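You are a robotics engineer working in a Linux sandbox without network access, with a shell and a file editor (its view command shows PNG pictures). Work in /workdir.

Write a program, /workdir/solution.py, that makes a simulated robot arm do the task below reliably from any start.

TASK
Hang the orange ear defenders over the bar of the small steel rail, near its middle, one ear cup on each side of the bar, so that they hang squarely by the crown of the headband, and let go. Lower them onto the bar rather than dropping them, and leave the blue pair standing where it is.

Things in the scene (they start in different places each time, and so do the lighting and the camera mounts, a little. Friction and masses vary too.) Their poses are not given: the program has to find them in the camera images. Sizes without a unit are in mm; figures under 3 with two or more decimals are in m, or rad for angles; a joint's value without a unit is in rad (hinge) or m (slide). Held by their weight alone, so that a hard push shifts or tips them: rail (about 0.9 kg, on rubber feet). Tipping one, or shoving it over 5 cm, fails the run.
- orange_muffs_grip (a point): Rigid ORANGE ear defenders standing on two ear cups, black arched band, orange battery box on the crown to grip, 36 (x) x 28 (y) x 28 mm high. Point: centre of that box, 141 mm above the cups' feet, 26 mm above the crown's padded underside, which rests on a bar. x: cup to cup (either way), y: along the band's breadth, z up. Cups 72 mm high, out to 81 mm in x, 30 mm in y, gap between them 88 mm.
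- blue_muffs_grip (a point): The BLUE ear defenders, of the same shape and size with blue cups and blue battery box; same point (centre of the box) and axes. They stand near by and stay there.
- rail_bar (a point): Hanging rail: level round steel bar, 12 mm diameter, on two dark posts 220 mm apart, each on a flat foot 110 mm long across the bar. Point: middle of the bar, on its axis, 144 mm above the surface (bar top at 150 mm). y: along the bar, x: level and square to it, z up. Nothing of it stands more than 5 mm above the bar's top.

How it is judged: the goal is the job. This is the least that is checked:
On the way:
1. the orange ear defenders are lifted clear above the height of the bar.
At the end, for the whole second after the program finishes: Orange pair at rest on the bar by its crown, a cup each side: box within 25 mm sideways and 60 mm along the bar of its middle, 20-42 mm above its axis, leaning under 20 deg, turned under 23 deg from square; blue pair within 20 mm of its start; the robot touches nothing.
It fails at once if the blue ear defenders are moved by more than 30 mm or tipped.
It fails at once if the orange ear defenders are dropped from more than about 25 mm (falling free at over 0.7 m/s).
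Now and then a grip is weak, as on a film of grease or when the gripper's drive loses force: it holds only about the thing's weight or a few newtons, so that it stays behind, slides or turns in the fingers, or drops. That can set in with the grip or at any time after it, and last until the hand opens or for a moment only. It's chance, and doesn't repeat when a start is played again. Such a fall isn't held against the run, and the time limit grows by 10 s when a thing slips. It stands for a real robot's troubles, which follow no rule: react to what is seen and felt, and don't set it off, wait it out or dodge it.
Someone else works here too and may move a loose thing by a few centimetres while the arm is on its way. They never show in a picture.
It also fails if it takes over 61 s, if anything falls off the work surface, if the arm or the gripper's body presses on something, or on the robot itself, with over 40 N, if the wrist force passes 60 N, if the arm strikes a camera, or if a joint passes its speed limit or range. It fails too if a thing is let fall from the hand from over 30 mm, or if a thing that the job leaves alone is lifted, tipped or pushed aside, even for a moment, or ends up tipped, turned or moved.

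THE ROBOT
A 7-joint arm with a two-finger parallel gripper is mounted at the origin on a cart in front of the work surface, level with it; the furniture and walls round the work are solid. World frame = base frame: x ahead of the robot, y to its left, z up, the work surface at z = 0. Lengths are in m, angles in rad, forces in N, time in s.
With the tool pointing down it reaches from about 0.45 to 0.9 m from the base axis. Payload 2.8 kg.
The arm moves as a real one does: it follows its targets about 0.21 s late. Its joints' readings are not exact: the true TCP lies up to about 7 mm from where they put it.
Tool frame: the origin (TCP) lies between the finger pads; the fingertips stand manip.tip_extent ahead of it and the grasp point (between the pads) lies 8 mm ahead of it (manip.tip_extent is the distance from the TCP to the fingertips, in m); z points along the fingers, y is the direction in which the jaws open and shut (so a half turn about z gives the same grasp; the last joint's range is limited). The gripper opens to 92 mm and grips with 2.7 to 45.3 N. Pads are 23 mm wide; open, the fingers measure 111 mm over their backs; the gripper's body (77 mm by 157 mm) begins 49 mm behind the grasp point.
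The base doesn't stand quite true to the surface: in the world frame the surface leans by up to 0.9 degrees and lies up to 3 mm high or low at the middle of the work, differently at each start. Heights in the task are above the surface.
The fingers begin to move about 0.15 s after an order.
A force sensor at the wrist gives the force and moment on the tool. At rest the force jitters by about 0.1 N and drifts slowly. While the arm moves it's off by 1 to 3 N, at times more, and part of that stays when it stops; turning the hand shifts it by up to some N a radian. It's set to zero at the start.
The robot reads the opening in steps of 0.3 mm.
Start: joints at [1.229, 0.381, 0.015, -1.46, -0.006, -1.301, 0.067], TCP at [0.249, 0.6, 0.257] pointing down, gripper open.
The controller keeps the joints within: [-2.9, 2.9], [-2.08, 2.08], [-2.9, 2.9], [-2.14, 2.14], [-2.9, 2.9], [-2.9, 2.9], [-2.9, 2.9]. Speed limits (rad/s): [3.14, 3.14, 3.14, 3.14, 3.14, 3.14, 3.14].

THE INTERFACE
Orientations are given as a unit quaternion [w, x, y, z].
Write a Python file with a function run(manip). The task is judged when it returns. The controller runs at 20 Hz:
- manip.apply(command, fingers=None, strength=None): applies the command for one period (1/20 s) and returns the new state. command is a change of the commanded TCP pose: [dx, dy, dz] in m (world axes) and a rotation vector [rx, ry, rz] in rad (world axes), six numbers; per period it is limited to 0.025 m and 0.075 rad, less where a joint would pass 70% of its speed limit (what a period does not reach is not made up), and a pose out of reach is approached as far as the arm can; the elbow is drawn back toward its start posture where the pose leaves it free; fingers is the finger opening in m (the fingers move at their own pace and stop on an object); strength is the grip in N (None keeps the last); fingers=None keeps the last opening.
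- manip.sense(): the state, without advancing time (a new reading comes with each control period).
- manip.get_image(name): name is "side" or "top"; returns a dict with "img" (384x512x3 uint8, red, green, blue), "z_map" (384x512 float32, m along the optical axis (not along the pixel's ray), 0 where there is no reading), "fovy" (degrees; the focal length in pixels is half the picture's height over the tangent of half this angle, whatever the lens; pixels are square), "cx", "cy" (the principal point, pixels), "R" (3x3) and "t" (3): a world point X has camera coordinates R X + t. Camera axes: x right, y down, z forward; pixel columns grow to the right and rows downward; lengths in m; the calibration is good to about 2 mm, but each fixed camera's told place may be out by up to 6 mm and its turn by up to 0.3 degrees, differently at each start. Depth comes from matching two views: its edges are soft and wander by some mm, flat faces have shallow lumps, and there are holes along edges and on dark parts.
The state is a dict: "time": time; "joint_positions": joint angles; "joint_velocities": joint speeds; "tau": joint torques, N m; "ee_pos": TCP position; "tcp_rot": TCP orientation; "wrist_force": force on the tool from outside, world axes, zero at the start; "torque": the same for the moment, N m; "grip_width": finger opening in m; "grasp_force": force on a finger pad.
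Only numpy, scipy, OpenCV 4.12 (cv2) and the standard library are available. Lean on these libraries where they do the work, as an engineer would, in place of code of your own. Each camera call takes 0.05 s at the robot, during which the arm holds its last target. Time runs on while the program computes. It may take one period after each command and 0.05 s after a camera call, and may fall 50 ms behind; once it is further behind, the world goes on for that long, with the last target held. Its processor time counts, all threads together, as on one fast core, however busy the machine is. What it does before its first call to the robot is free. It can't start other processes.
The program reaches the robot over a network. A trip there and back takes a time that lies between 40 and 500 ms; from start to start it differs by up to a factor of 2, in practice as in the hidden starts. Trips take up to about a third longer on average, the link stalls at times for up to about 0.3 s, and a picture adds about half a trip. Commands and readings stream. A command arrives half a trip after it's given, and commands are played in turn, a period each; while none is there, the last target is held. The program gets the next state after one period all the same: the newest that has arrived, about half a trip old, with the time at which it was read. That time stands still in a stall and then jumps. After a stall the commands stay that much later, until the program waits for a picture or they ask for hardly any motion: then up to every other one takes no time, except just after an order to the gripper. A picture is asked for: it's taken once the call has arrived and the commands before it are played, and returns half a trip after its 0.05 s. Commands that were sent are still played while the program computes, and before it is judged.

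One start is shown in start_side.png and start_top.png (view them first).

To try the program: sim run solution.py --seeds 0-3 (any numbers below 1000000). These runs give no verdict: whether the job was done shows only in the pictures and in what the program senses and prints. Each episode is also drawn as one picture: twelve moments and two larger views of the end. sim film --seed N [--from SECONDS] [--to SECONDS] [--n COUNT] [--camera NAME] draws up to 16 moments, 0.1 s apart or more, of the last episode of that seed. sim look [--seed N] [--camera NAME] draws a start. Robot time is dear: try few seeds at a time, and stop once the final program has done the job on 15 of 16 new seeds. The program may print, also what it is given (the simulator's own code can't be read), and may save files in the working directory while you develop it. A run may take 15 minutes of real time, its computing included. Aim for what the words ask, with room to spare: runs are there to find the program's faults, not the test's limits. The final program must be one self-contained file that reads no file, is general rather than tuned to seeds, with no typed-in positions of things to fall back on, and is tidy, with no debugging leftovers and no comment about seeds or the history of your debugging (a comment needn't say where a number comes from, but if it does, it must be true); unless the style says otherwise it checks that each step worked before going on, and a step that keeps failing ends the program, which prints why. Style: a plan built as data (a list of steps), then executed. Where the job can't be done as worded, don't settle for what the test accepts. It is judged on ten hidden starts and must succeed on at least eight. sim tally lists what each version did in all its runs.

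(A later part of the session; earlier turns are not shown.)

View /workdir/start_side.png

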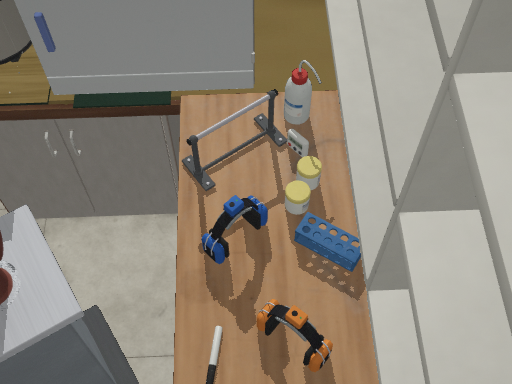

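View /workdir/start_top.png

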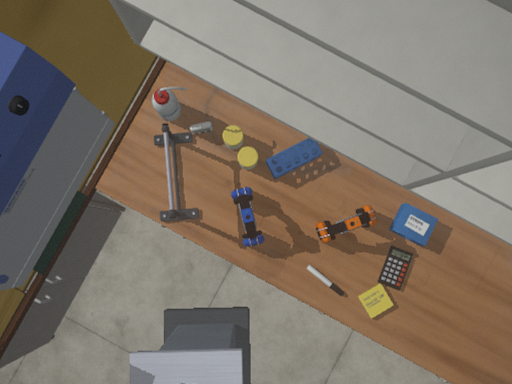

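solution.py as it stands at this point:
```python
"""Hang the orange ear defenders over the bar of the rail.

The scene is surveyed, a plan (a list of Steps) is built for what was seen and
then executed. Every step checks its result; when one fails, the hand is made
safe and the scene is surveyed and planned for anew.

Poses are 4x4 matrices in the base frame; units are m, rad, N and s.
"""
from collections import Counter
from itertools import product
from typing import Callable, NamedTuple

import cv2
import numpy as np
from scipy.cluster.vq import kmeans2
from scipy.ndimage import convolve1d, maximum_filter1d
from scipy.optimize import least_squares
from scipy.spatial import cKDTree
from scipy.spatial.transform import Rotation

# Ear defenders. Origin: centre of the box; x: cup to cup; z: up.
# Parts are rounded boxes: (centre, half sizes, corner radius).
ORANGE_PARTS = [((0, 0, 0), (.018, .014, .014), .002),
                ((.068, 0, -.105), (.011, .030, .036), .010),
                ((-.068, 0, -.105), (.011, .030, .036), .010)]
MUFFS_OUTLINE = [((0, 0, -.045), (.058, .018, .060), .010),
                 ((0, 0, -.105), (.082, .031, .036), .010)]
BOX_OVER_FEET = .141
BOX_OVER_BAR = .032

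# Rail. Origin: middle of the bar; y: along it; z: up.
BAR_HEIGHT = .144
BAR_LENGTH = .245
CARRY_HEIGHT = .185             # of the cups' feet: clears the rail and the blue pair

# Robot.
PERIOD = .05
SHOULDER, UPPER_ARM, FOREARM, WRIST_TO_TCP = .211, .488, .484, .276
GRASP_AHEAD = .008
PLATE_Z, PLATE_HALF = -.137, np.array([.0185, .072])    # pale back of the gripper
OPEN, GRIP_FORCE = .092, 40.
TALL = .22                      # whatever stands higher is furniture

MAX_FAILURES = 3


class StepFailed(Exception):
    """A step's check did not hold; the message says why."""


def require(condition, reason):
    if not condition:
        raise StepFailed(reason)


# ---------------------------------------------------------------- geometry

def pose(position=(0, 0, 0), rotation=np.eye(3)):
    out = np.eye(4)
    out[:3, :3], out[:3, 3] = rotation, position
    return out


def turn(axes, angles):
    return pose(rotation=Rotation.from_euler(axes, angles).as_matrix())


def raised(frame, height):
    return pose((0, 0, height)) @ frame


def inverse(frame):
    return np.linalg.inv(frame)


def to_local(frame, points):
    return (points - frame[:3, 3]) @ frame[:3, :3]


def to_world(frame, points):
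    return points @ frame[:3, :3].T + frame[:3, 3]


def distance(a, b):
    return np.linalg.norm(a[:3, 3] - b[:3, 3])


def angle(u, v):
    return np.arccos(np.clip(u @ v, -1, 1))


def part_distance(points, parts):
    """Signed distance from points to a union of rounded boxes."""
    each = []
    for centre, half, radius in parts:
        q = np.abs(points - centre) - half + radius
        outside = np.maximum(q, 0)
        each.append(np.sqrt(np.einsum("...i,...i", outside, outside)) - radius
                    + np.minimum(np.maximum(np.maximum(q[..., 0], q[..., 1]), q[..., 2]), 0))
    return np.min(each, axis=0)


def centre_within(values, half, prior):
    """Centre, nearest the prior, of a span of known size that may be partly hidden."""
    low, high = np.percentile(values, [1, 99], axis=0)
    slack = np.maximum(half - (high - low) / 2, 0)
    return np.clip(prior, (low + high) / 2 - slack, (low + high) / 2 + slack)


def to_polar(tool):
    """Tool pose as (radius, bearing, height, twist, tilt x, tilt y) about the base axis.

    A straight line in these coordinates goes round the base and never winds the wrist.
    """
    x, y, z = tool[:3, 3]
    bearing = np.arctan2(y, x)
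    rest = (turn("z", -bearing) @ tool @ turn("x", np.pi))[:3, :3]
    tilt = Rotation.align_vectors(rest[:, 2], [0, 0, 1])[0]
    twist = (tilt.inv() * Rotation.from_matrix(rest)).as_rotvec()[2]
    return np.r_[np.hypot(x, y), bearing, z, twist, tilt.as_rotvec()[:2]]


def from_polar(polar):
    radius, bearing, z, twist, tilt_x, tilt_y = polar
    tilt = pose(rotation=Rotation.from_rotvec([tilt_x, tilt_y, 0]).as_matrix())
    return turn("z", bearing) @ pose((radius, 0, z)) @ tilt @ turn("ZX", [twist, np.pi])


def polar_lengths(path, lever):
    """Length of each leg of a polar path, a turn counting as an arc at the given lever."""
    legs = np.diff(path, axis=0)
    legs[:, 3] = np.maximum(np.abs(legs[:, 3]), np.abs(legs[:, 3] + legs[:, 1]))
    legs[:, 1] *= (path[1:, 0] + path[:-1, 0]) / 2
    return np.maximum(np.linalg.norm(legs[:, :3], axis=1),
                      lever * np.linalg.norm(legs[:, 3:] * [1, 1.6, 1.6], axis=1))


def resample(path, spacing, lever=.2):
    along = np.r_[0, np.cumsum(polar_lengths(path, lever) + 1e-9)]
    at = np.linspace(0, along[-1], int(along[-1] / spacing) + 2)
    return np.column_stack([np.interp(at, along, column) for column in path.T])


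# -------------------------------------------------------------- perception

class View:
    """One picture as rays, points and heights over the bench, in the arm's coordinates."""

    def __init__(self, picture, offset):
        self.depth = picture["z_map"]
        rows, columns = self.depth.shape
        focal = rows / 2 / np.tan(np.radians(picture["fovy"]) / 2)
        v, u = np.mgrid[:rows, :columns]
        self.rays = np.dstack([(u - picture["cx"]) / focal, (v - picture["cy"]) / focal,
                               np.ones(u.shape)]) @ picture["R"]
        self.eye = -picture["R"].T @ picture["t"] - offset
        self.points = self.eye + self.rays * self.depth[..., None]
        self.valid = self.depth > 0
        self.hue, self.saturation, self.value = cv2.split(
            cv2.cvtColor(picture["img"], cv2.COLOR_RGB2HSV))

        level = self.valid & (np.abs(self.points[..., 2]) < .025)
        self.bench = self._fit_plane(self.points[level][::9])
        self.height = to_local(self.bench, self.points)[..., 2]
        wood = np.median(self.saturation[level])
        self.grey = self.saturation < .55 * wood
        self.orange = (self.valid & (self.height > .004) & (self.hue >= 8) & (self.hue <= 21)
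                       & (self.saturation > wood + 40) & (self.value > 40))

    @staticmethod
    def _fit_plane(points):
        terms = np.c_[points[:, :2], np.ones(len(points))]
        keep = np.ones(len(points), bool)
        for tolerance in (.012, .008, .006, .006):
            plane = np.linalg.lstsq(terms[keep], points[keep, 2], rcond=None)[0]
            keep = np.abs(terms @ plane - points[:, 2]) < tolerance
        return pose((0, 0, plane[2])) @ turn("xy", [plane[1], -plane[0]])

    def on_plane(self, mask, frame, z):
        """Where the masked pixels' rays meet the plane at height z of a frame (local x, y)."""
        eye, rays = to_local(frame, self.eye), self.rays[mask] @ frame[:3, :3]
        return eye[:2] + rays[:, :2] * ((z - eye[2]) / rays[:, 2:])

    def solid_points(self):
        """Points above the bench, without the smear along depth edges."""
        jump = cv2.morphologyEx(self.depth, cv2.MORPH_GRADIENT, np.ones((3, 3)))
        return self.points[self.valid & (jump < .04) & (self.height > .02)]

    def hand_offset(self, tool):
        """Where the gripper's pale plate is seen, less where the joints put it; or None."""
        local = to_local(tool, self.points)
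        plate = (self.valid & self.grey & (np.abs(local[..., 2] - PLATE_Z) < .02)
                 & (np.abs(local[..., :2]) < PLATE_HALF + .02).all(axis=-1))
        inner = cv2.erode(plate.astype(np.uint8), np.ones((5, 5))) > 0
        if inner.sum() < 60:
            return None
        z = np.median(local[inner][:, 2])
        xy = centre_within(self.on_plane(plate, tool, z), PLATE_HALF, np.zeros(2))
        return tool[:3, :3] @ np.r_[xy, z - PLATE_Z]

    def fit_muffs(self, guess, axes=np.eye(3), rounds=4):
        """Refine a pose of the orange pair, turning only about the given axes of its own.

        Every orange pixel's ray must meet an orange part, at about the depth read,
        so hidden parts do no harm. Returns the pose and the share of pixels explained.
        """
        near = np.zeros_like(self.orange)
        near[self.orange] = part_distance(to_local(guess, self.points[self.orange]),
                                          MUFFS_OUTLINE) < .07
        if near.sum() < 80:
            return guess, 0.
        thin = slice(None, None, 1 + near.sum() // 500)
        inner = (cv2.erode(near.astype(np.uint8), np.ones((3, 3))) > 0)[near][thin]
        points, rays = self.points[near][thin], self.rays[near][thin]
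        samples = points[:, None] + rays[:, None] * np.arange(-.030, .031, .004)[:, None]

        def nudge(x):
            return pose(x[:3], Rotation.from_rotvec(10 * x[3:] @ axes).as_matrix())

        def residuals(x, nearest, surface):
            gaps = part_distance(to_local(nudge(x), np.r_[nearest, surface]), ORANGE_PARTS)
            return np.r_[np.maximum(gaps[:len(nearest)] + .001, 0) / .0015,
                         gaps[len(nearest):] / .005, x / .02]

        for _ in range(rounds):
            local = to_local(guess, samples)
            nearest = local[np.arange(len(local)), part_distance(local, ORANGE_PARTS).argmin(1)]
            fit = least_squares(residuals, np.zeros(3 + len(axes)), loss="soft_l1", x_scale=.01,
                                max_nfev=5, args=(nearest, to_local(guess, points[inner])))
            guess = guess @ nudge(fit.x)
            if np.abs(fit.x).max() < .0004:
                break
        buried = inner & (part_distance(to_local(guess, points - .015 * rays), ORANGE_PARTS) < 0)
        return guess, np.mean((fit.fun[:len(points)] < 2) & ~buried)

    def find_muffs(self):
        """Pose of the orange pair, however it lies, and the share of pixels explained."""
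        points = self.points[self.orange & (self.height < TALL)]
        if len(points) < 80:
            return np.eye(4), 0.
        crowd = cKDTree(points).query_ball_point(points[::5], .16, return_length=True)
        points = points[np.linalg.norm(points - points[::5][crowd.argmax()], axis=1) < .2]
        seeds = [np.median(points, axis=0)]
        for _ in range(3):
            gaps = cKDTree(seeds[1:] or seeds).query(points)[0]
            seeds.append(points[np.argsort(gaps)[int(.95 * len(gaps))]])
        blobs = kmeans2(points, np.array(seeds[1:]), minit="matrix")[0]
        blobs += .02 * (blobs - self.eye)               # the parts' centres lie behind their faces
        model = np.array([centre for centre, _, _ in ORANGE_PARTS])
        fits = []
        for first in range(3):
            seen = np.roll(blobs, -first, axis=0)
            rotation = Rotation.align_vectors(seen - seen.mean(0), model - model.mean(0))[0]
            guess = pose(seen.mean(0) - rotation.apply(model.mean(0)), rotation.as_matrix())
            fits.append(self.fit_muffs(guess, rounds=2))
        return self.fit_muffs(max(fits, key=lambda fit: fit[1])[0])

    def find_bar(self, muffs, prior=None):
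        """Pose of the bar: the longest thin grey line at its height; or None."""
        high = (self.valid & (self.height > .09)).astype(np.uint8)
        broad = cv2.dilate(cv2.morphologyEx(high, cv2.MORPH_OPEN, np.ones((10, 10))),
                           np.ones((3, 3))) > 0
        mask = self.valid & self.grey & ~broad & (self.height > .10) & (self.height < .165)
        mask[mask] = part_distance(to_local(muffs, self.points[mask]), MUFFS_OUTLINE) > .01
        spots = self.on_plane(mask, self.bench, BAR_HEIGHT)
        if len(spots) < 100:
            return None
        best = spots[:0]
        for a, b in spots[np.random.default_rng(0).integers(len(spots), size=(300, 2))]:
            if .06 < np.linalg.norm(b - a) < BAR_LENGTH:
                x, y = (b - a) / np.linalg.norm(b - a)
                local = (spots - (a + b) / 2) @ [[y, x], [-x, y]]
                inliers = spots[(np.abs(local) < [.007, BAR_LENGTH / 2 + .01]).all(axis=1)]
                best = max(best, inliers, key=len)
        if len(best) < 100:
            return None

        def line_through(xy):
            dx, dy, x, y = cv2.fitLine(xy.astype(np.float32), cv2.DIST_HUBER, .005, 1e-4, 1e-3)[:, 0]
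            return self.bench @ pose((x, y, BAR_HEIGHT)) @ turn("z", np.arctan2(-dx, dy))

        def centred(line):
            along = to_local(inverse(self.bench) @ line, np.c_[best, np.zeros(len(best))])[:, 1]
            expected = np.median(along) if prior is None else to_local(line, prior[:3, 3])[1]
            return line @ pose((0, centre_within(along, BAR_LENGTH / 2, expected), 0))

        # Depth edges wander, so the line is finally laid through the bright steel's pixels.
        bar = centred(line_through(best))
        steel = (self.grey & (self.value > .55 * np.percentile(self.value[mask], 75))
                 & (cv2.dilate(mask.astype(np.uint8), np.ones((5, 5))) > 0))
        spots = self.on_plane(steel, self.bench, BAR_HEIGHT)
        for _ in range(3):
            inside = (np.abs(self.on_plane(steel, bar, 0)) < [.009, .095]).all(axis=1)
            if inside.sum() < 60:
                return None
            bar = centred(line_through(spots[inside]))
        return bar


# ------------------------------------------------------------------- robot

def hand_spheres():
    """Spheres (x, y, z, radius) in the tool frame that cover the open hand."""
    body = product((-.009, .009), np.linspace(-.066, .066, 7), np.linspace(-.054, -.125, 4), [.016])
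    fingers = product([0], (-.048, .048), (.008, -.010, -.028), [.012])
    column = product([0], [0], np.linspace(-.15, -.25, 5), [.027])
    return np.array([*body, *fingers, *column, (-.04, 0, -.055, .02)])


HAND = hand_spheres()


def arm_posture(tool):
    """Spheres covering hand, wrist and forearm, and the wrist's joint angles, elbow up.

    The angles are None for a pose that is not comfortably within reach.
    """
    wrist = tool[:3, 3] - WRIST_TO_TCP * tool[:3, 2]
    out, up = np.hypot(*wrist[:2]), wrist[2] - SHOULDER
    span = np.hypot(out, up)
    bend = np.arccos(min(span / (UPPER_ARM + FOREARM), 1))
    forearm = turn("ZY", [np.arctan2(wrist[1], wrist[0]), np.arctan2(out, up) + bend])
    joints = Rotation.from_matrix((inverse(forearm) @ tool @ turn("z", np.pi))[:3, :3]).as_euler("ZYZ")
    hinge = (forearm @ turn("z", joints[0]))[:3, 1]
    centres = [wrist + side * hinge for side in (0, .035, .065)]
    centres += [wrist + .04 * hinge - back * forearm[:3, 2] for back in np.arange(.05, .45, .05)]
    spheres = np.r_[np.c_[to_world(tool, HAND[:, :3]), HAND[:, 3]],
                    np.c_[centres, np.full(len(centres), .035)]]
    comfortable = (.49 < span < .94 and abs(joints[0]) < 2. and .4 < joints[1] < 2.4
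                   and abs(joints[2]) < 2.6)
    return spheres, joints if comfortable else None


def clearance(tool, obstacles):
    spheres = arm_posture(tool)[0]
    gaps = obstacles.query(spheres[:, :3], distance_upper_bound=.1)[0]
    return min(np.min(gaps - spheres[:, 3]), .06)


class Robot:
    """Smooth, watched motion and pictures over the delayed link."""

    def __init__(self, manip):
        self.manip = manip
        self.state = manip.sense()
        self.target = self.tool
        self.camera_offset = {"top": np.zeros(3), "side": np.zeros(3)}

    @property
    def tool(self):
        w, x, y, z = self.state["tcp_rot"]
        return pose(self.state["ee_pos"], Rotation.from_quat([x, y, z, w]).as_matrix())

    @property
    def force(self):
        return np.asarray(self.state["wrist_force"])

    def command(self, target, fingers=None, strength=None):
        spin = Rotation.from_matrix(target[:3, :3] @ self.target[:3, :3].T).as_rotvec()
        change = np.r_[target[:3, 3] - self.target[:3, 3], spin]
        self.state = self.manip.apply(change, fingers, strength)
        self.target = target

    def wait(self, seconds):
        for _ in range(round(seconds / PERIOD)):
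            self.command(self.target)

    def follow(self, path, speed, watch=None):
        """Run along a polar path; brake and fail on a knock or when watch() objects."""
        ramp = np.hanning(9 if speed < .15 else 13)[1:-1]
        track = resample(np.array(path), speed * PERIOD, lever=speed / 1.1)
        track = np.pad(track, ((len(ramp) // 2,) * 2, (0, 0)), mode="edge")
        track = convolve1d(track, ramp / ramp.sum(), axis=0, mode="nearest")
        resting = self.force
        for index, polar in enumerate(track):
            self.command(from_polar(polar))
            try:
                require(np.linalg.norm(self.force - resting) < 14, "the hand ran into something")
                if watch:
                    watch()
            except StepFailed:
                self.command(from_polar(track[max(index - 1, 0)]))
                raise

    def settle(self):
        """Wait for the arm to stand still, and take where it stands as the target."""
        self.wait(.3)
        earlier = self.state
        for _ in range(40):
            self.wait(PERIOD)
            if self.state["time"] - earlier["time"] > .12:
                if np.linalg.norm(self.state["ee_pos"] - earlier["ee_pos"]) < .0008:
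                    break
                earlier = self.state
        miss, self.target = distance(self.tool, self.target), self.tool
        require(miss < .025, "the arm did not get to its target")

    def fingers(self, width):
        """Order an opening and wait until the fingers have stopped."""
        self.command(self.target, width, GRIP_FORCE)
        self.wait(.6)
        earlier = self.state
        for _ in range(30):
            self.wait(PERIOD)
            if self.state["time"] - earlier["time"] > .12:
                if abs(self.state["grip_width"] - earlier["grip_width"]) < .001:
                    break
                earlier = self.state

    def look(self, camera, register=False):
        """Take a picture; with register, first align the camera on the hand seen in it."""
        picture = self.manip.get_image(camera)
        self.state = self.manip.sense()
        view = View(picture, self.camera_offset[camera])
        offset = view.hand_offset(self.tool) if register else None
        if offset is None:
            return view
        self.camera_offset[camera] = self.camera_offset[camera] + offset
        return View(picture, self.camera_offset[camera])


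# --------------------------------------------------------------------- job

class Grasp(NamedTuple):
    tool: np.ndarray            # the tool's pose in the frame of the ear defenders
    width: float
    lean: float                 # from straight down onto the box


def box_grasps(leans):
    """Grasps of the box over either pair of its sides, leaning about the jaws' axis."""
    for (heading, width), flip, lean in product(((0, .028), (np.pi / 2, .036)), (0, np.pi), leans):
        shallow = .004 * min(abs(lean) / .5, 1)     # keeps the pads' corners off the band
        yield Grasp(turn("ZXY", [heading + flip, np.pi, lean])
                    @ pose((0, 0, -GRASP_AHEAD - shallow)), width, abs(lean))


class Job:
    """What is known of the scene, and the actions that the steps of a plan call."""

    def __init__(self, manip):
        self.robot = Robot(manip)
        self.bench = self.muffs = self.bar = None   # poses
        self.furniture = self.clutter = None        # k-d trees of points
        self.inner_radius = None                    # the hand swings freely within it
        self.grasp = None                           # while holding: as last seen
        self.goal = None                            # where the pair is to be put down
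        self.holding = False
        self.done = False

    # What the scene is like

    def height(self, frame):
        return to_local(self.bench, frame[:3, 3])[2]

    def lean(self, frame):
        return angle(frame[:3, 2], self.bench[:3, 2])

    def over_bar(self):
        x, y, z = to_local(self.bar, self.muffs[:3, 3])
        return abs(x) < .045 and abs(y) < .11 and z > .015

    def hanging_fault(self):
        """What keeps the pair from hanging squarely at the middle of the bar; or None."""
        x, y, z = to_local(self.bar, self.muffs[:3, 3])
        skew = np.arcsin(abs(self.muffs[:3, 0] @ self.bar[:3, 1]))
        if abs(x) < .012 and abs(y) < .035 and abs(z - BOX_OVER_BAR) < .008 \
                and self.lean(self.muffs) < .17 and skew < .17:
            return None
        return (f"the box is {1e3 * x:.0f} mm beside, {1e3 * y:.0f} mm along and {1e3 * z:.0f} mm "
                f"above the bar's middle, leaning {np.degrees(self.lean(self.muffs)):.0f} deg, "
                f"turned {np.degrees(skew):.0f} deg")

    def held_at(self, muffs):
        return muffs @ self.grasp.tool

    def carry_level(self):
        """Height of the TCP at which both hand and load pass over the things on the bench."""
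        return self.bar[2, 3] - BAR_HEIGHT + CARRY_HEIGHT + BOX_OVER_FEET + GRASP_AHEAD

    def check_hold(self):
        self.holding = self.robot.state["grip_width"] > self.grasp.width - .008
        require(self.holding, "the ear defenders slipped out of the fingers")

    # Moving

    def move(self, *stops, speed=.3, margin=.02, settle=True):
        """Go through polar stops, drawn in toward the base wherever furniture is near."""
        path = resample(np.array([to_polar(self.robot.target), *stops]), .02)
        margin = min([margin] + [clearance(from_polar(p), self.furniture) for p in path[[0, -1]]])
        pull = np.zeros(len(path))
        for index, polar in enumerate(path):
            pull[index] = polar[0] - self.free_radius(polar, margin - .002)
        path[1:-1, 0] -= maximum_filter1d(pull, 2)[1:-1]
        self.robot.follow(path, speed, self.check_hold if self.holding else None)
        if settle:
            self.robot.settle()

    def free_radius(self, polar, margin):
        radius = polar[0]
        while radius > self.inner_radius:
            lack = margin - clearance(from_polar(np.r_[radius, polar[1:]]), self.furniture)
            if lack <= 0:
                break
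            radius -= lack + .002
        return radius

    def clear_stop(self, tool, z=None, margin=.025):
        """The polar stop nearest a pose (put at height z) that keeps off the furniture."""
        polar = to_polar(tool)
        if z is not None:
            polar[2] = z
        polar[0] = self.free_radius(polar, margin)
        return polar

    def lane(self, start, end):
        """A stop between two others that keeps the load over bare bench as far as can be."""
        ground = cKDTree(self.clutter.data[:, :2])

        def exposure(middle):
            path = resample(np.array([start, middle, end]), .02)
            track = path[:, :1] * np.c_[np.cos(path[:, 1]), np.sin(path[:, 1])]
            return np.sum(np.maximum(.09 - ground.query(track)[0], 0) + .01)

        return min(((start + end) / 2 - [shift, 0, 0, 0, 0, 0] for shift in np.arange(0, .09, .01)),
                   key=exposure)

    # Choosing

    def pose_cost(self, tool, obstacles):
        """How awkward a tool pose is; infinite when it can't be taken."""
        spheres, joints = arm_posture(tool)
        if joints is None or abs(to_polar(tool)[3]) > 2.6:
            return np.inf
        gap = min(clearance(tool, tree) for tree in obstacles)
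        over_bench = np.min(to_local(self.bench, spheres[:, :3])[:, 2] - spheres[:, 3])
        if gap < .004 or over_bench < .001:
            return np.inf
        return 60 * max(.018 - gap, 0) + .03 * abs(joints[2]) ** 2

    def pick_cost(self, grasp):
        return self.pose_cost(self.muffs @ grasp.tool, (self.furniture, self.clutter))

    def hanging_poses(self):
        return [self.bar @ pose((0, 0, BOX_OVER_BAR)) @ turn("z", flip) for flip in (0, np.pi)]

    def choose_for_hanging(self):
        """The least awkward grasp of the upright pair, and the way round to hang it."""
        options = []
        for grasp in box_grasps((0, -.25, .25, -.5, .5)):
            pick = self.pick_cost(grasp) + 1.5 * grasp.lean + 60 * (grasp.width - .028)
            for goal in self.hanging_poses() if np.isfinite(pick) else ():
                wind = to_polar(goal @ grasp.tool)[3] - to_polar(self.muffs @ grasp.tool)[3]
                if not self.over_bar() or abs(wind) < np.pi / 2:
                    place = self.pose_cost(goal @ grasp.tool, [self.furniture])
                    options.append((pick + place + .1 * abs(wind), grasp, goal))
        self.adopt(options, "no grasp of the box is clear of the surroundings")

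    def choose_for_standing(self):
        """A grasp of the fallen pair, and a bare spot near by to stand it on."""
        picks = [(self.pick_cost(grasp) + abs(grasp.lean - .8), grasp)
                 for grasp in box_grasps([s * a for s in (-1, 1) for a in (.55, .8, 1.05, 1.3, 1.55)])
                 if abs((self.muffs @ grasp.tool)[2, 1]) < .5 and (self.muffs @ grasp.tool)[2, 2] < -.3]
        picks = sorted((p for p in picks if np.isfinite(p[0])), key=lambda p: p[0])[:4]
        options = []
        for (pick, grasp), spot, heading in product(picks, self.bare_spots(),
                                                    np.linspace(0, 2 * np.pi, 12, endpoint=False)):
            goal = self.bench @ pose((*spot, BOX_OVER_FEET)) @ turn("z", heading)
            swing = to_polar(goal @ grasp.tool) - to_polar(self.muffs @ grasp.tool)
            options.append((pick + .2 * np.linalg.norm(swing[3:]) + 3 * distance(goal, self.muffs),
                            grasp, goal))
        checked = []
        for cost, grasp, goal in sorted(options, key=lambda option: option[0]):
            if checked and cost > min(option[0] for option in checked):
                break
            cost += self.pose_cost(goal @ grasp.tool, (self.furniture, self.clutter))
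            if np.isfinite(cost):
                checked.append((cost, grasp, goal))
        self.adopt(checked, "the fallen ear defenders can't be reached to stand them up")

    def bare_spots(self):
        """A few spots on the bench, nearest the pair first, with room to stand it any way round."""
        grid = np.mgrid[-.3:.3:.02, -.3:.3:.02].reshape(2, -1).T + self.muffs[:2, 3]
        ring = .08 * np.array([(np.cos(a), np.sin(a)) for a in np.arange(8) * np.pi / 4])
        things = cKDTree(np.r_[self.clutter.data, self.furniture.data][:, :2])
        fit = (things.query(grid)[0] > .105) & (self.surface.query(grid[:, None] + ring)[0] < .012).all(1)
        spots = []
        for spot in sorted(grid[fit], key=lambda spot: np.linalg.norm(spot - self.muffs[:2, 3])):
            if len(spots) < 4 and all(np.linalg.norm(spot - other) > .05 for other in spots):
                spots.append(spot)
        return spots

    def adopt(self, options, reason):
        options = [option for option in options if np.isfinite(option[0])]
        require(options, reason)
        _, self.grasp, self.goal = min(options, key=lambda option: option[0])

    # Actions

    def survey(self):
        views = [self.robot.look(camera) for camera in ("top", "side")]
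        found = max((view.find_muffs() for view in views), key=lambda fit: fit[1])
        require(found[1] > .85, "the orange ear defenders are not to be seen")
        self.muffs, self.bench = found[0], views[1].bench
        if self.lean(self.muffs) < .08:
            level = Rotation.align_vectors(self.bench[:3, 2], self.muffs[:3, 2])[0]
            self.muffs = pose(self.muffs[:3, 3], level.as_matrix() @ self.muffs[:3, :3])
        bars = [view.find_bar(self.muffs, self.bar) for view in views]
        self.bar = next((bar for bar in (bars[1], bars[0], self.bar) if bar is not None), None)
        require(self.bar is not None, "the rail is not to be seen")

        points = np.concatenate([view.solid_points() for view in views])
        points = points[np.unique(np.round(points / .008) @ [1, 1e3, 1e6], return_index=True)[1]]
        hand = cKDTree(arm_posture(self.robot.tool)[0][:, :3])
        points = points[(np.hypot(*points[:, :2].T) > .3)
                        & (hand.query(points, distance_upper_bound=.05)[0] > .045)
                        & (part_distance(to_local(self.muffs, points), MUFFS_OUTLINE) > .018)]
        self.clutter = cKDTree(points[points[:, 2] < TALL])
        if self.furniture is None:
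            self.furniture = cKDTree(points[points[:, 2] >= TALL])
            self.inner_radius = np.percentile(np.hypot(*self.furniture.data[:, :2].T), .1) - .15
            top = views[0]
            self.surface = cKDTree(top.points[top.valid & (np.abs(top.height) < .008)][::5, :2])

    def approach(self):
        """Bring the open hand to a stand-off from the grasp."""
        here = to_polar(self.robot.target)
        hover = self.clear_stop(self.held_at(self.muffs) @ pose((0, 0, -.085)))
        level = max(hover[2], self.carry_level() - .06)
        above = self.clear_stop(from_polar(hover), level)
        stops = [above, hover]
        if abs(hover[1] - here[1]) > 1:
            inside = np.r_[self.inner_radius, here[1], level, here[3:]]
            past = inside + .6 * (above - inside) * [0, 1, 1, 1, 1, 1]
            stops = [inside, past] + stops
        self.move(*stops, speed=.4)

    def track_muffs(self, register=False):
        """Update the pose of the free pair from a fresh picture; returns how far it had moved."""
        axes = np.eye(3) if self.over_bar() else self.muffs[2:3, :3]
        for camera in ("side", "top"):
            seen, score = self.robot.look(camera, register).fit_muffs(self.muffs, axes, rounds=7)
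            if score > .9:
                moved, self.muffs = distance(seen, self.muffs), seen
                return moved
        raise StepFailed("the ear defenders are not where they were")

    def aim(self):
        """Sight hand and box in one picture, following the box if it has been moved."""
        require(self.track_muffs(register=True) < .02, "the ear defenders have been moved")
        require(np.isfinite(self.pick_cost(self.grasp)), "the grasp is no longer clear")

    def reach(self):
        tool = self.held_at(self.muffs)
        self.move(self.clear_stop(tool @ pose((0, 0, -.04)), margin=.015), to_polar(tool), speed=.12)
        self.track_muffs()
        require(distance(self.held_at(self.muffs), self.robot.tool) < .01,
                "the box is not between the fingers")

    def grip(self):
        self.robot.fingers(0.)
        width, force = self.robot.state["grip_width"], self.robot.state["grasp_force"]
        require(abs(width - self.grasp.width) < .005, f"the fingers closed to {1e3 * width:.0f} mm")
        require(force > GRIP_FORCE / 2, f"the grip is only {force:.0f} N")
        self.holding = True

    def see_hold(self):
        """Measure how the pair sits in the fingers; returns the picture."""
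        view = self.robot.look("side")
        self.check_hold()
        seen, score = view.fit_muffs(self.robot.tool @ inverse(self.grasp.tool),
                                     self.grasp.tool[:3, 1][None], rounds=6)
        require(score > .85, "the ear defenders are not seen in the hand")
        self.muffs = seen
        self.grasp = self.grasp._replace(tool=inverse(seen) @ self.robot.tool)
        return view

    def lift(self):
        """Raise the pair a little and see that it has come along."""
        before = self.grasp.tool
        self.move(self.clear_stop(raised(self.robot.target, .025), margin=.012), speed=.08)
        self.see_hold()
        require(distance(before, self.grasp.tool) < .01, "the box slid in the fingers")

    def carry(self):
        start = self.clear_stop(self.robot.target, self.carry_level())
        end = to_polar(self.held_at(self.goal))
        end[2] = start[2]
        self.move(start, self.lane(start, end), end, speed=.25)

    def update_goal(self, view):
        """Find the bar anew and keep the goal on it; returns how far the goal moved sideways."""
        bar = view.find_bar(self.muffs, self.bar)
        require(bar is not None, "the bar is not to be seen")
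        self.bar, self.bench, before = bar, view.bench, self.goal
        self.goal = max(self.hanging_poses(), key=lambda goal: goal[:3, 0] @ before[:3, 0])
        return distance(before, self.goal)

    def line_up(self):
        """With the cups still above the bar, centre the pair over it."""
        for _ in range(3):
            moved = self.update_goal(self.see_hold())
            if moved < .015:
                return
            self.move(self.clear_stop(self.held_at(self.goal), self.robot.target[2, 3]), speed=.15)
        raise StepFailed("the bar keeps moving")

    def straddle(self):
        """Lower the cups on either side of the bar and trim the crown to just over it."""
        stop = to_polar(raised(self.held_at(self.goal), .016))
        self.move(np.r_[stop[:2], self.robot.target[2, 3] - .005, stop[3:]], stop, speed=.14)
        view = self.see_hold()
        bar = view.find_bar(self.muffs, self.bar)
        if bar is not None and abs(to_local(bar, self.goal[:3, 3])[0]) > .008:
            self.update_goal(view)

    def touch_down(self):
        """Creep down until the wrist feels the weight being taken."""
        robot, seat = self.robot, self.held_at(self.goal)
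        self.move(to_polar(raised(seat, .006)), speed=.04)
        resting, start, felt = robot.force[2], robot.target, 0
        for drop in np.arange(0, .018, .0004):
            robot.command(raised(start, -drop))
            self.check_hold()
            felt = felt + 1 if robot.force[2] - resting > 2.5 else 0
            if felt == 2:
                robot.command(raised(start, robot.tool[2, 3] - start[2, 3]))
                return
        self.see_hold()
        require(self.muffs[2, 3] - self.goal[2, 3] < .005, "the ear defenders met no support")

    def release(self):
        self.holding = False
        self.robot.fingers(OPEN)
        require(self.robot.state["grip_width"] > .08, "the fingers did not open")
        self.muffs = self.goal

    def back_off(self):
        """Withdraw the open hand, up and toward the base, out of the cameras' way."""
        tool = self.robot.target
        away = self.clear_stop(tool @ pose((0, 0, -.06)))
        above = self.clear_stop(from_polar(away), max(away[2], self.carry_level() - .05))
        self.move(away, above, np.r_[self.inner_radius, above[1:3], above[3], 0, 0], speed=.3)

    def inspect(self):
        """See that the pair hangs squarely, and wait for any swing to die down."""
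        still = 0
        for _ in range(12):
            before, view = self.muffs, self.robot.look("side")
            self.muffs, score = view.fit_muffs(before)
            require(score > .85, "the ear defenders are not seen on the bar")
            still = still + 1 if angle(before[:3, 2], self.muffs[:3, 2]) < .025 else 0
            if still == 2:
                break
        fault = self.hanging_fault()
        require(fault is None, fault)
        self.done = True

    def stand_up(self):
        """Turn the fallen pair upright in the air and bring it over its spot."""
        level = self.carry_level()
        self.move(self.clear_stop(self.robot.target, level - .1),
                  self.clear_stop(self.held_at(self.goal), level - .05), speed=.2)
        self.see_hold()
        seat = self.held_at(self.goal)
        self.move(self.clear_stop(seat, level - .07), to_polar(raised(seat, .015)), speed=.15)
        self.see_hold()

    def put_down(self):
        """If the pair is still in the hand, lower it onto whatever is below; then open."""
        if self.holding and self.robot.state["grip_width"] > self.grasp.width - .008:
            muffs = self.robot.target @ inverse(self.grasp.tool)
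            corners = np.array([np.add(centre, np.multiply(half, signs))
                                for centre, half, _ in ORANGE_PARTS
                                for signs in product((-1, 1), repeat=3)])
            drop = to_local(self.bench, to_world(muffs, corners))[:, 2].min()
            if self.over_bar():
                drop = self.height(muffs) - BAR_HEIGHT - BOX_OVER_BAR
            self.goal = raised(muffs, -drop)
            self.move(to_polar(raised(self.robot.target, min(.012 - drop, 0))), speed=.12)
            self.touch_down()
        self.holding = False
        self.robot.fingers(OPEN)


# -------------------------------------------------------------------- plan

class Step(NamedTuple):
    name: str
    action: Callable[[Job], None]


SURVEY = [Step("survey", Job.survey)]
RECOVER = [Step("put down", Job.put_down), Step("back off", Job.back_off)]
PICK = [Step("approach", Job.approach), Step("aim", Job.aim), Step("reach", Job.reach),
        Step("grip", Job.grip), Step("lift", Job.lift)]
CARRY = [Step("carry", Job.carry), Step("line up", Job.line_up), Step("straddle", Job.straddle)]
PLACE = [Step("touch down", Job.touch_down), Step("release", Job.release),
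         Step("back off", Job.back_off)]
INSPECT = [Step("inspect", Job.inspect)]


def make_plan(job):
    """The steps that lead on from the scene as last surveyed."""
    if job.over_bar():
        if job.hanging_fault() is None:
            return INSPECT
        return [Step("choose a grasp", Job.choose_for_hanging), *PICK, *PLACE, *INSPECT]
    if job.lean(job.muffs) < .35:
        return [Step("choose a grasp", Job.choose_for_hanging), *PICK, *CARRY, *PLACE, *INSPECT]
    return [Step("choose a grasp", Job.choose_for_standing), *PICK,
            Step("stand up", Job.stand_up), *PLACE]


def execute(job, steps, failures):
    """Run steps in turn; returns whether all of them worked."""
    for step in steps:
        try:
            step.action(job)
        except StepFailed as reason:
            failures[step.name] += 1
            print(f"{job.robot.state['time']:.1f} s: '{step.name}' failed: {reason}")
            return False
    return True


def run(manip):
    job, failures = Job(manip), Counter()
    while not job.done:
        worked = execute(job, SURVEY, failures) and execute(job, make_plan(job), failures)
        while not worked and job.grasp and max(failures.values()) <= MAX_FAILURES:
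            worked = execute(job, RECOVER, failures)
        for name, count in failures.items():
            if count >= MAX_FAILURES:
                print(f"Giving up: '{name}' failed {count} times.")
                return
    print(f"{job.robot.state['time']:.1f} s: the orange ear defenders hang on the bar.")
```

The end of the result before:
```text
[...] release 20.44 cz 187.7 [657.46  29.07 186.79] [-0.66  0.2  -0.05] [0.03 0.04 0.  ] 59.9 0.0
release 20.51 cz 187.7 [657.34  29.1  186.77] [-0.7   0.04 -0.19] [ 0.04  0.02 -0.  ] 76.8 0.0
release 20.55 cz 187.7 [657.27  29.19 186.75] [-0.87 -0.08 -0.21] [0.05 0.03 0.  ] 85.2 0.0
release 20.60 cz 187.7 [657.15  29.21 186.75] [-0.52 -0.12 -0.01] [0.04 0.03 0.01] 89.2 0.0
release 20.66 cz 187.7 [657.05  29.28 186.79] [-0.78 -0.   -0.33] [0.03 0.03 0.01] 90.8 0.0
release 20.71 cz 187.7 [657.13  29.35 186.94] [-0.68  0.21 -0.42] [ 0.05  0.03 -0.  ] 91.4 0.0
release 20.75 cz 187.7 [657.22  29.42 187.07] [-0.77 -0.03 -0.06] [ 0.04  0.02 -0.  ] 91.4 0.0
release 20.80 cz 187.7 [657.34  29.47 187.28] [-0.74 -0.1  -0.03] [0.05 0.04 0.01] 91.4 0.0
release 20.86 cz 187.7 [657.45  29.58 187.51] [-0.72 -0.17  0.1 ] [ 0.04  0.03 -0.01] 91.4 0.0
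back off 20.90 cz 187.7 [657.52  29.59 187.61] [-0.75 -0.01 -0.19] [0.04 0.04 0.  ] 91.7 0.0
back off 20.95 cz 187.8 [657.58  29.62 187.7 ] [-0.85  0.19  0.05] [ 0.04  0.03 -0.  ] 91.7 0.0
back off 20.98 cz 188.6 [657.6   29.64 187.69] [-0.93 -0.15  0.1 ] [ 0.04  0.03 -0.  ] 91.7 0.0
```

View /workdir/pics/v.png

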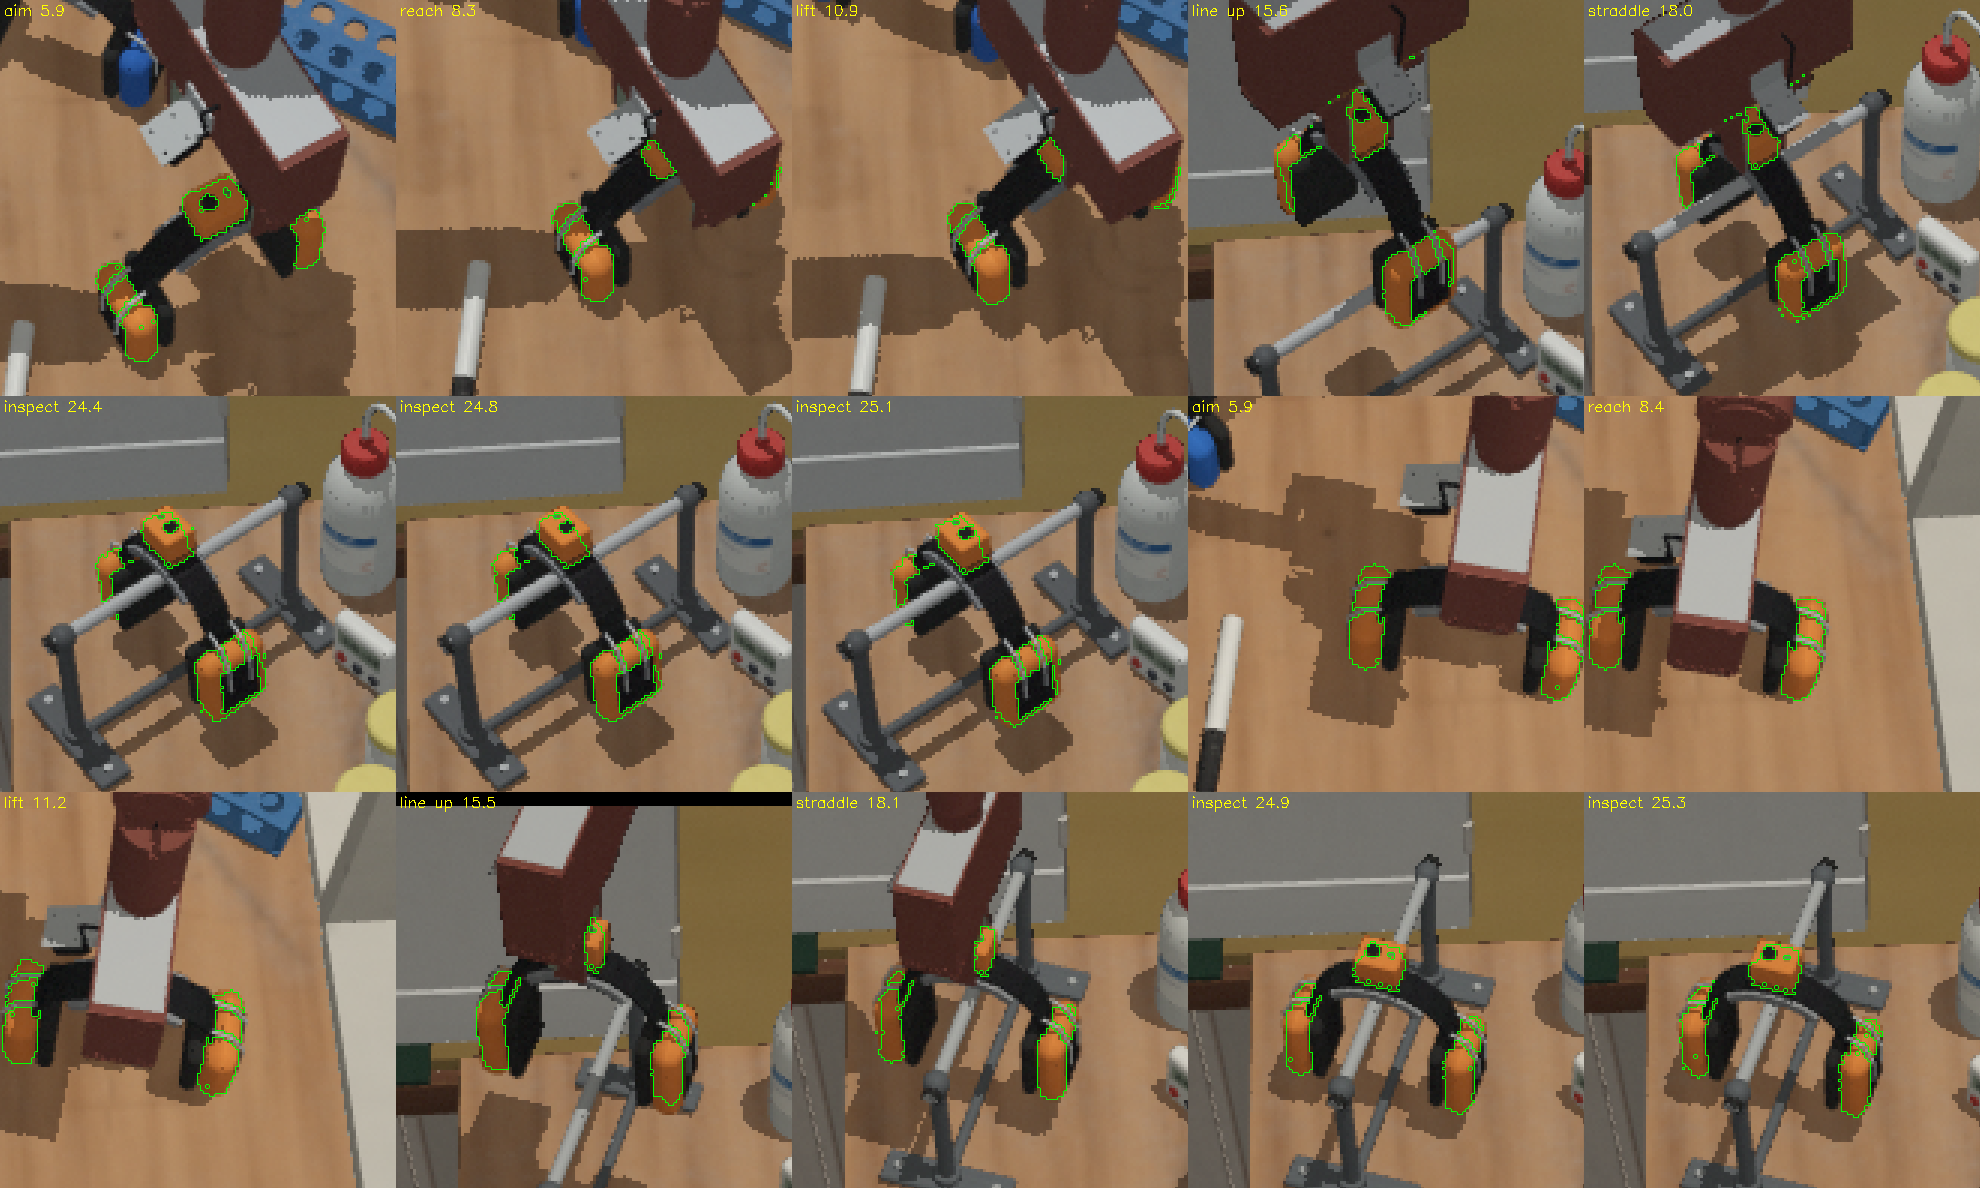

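```bash
cd /workdir; python3 - <<'E'
s=open('solution.py').read()
def rep(a,b):
    global s
    assert s.count(a)==1,a
    s=s.replace(a,b)
rep('''        self.points = self.eye + self.rays * self.depth[..., None]
        self.valid = self.depth > 0
''','''        self.points = self.eye + self.rays * self.depth[..., None]
        self.valid = self.depth > 0
''')
rep('''        self.orange = (self.valid & (self.height > .004) & (self.hue >= 8) & (self.hue <= 21)
                       & (self.saturation > wood + 40) & (self.value > 40))
''','''        orange = ((self.hue >= 8) & (self.hue <= 21) & (self.saturation > wood + 40)
                  & (self.value > 40)).astype(np.uint8)
        orange = cv2.erode(orange, np.ones((2, 2)), anchor=(0, 0))
        self.orange = cv2.dilate(orange, np.ones((2, 2)), anchor=(1, 1)) > 0

        # Orange pixels without a reading borrow their orange neighbours' depth.
        read = (self.orange & self.valid).astype(np.float32)
        share = cv2.blur(read, (9, 9))
        borrowed = cv2.blur(read * self.depth, (9, 9)) / np.maximum(share, 1e-3)
        self.orange &= share > .01
        holes = self.orange & ~self.valid
        self.points[holes] = self.eye + self.rays[holes] * borrowed[holes][:, None]
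''')
rep('''        inner = (cv2.erode(near.astype(np.uint8), np.ones((3, 3))) > 0)[near][thin]''','''        inner = cv2.erode((near & self.valid).astype(np.uint8), np.ones((3, 3)))[near][thin] > 0''')
rep("np.arange(-.030, .031, .004)","np.arange(-.050, .031, .004)")
rep('''        points = self.points[self.orange & (self.height < TALL)]''','''        points = self.points[self.orange & self.valid & (np.abs(self.height - .1) < .1)]''')
open('solution.py','w').write(s)
E
cat > dev/ev.py <<'E'
import sys,pickle,numpy as np,cv2,glob
sys.path.insert(0,'/workdir')
import solution as S
from scipy.spatial.transform import Rotation as Ro
np.set_printoptions(precision=1,suppress=True,linewidth=200)
def show(T): return '%s%s'%((T[:3,3]*1e3).round(1),Ro.from_matrix(T[:3,:3]).as_euler('ZYX',degrees=True).round(1))
for fn in sys.argv[1:]:
    log,ims,notes=pickle.load(open(fn,'rb')); N={n[0]:n for n in notes}; print(fn)
    off=N['aim'][5]['side']; G=N['choose a grasp'][3][0]
    for st,n,im,s in ims:
        T=S.pose(s['ee_pos'],Ro.from_quat(s['tcp_rot'],scalar_first=True).as_matrix()); v=S.View(im,off)
        if st in('lift','line up','straddle'):
            a,sa=v.fit_muffs(T@S.inverse(G),G[:3,1][None],6); b,sb=v.fit_muffs(T@S.inverse(G),np.zeros((0,3)),6)
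            bar=v.find_bar(a,N['aim'][2]); ho=v.hand_offset(T)
            print(' ',st,show(S.inverse(a)@T),'%.2f'%sa,'| transl',(S.inverse(b)@T)[:3,3]*1e3,'%.2f'%sb,'bar',None if bar is None else show(bar),None if ho is None else ho*1e3)
        if st=='inspect':
            a,sa=v.fit_muffs(N['inspect'][1]); bar=v.find_bar(a,N['inspect'][2])
            print(' ',st,show(S.inverse(N['inspect'][2])@a),'%.2f'%sa,None if bar is None else show(bar),'cen %.2f %.2f'%tuple(np.argwhere(v.orange).mean(0)),'%.2f'%s['time'])
E
python3 dev/ev.py data/r*.pkl
```

```text
data/r215781_177349.pkl
  lift [ 0.2 -1.1  8.9][  0.  -0. 180.] 0.99 | transl [ 0.2 -1.1  8.9] 0.99 bar [656.6  24.7 147.2][-86.5   0.7  -0.2] [-1.   0.6  0.3]
  line up [0.1 0.2 9.1][  0.    1.6 180. ] 0.98 | transl [-2.  -0.1  9.5] 0.98 bar [658.5  24.4 147.2][-86.9   0.7  -0.1] [ 0.1 -1.9  0.8]
  straddle [ 1.4 -0.7  5.9][  0.    2.1 180. ] 0.95 | transl [-1.1 -1.3  6.6] 0.94 bar [655.1  24.1 147.7][-86.4   0.8  -0.2] [ 0.1 -1.4  1.2]
  inspect [-7.7 -1.9 30.3][-178.8    4.1    0.2] 0.99 [658.5  24.7 147.1][-86.3   0.7  -0.2] cen 122.54 235.42 24.39
  inspect [-7.3 -2.1 30.8][179.9   3.9  -0.6] 0.98 [658.5  24.4 147.4][-86.4   0.7  -0.2] cen 122.61 235.49 24.78
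  inspect [-7.9 -1.2 30.8][-179.     4.5    0.6] 0.99 [658.5  24.3 147.7][-86.5   0.8  -0.2] cen 122.73 235.56 25.11
data/r215803_183286.pkl
  lift [0.8 0.1 8.7][  0.    0.5 180. ] 1.00 | transl [-0.1  0.1  8.8] 1.00 bar [651.7  60.7 139.3][-49.    0.4  -0.7] [-0.6  0.5 -0.7]
  line up [-3.1 -0.1  7.5][  0.   -0.5 180. ] 0.97 | transl [-2.4 -0.3  7.7] 0.97 bar [644.4  54.1 139.8][-49.4   0.6  -0.7] [ 0.7 -0.8 -0.4]
  straddle [-1.5  0.   8. ][  0.    0.5 180. ] 1.00 | transl [-2.1  0.   8.1] 1.00 bar [651.9  59.9 139.7][-49.4   0.5  -0.6] [ 0.5 -0.6 -0.7]
  inspect [ 1.   2.4 32. ][-0.6  0.9  0.4] 0.99 [650.9  59.  140.1][-49.4   0.5  -0.6] cen 107.01 224.36 24.86
  inspect [ 0.2  3.7 31.2][-1.2  0.5 -0. ] 1.00 [644.7  53.8 139.7][-49.7   0.5  -0.7] cen 106.92 224.52 25.30
```

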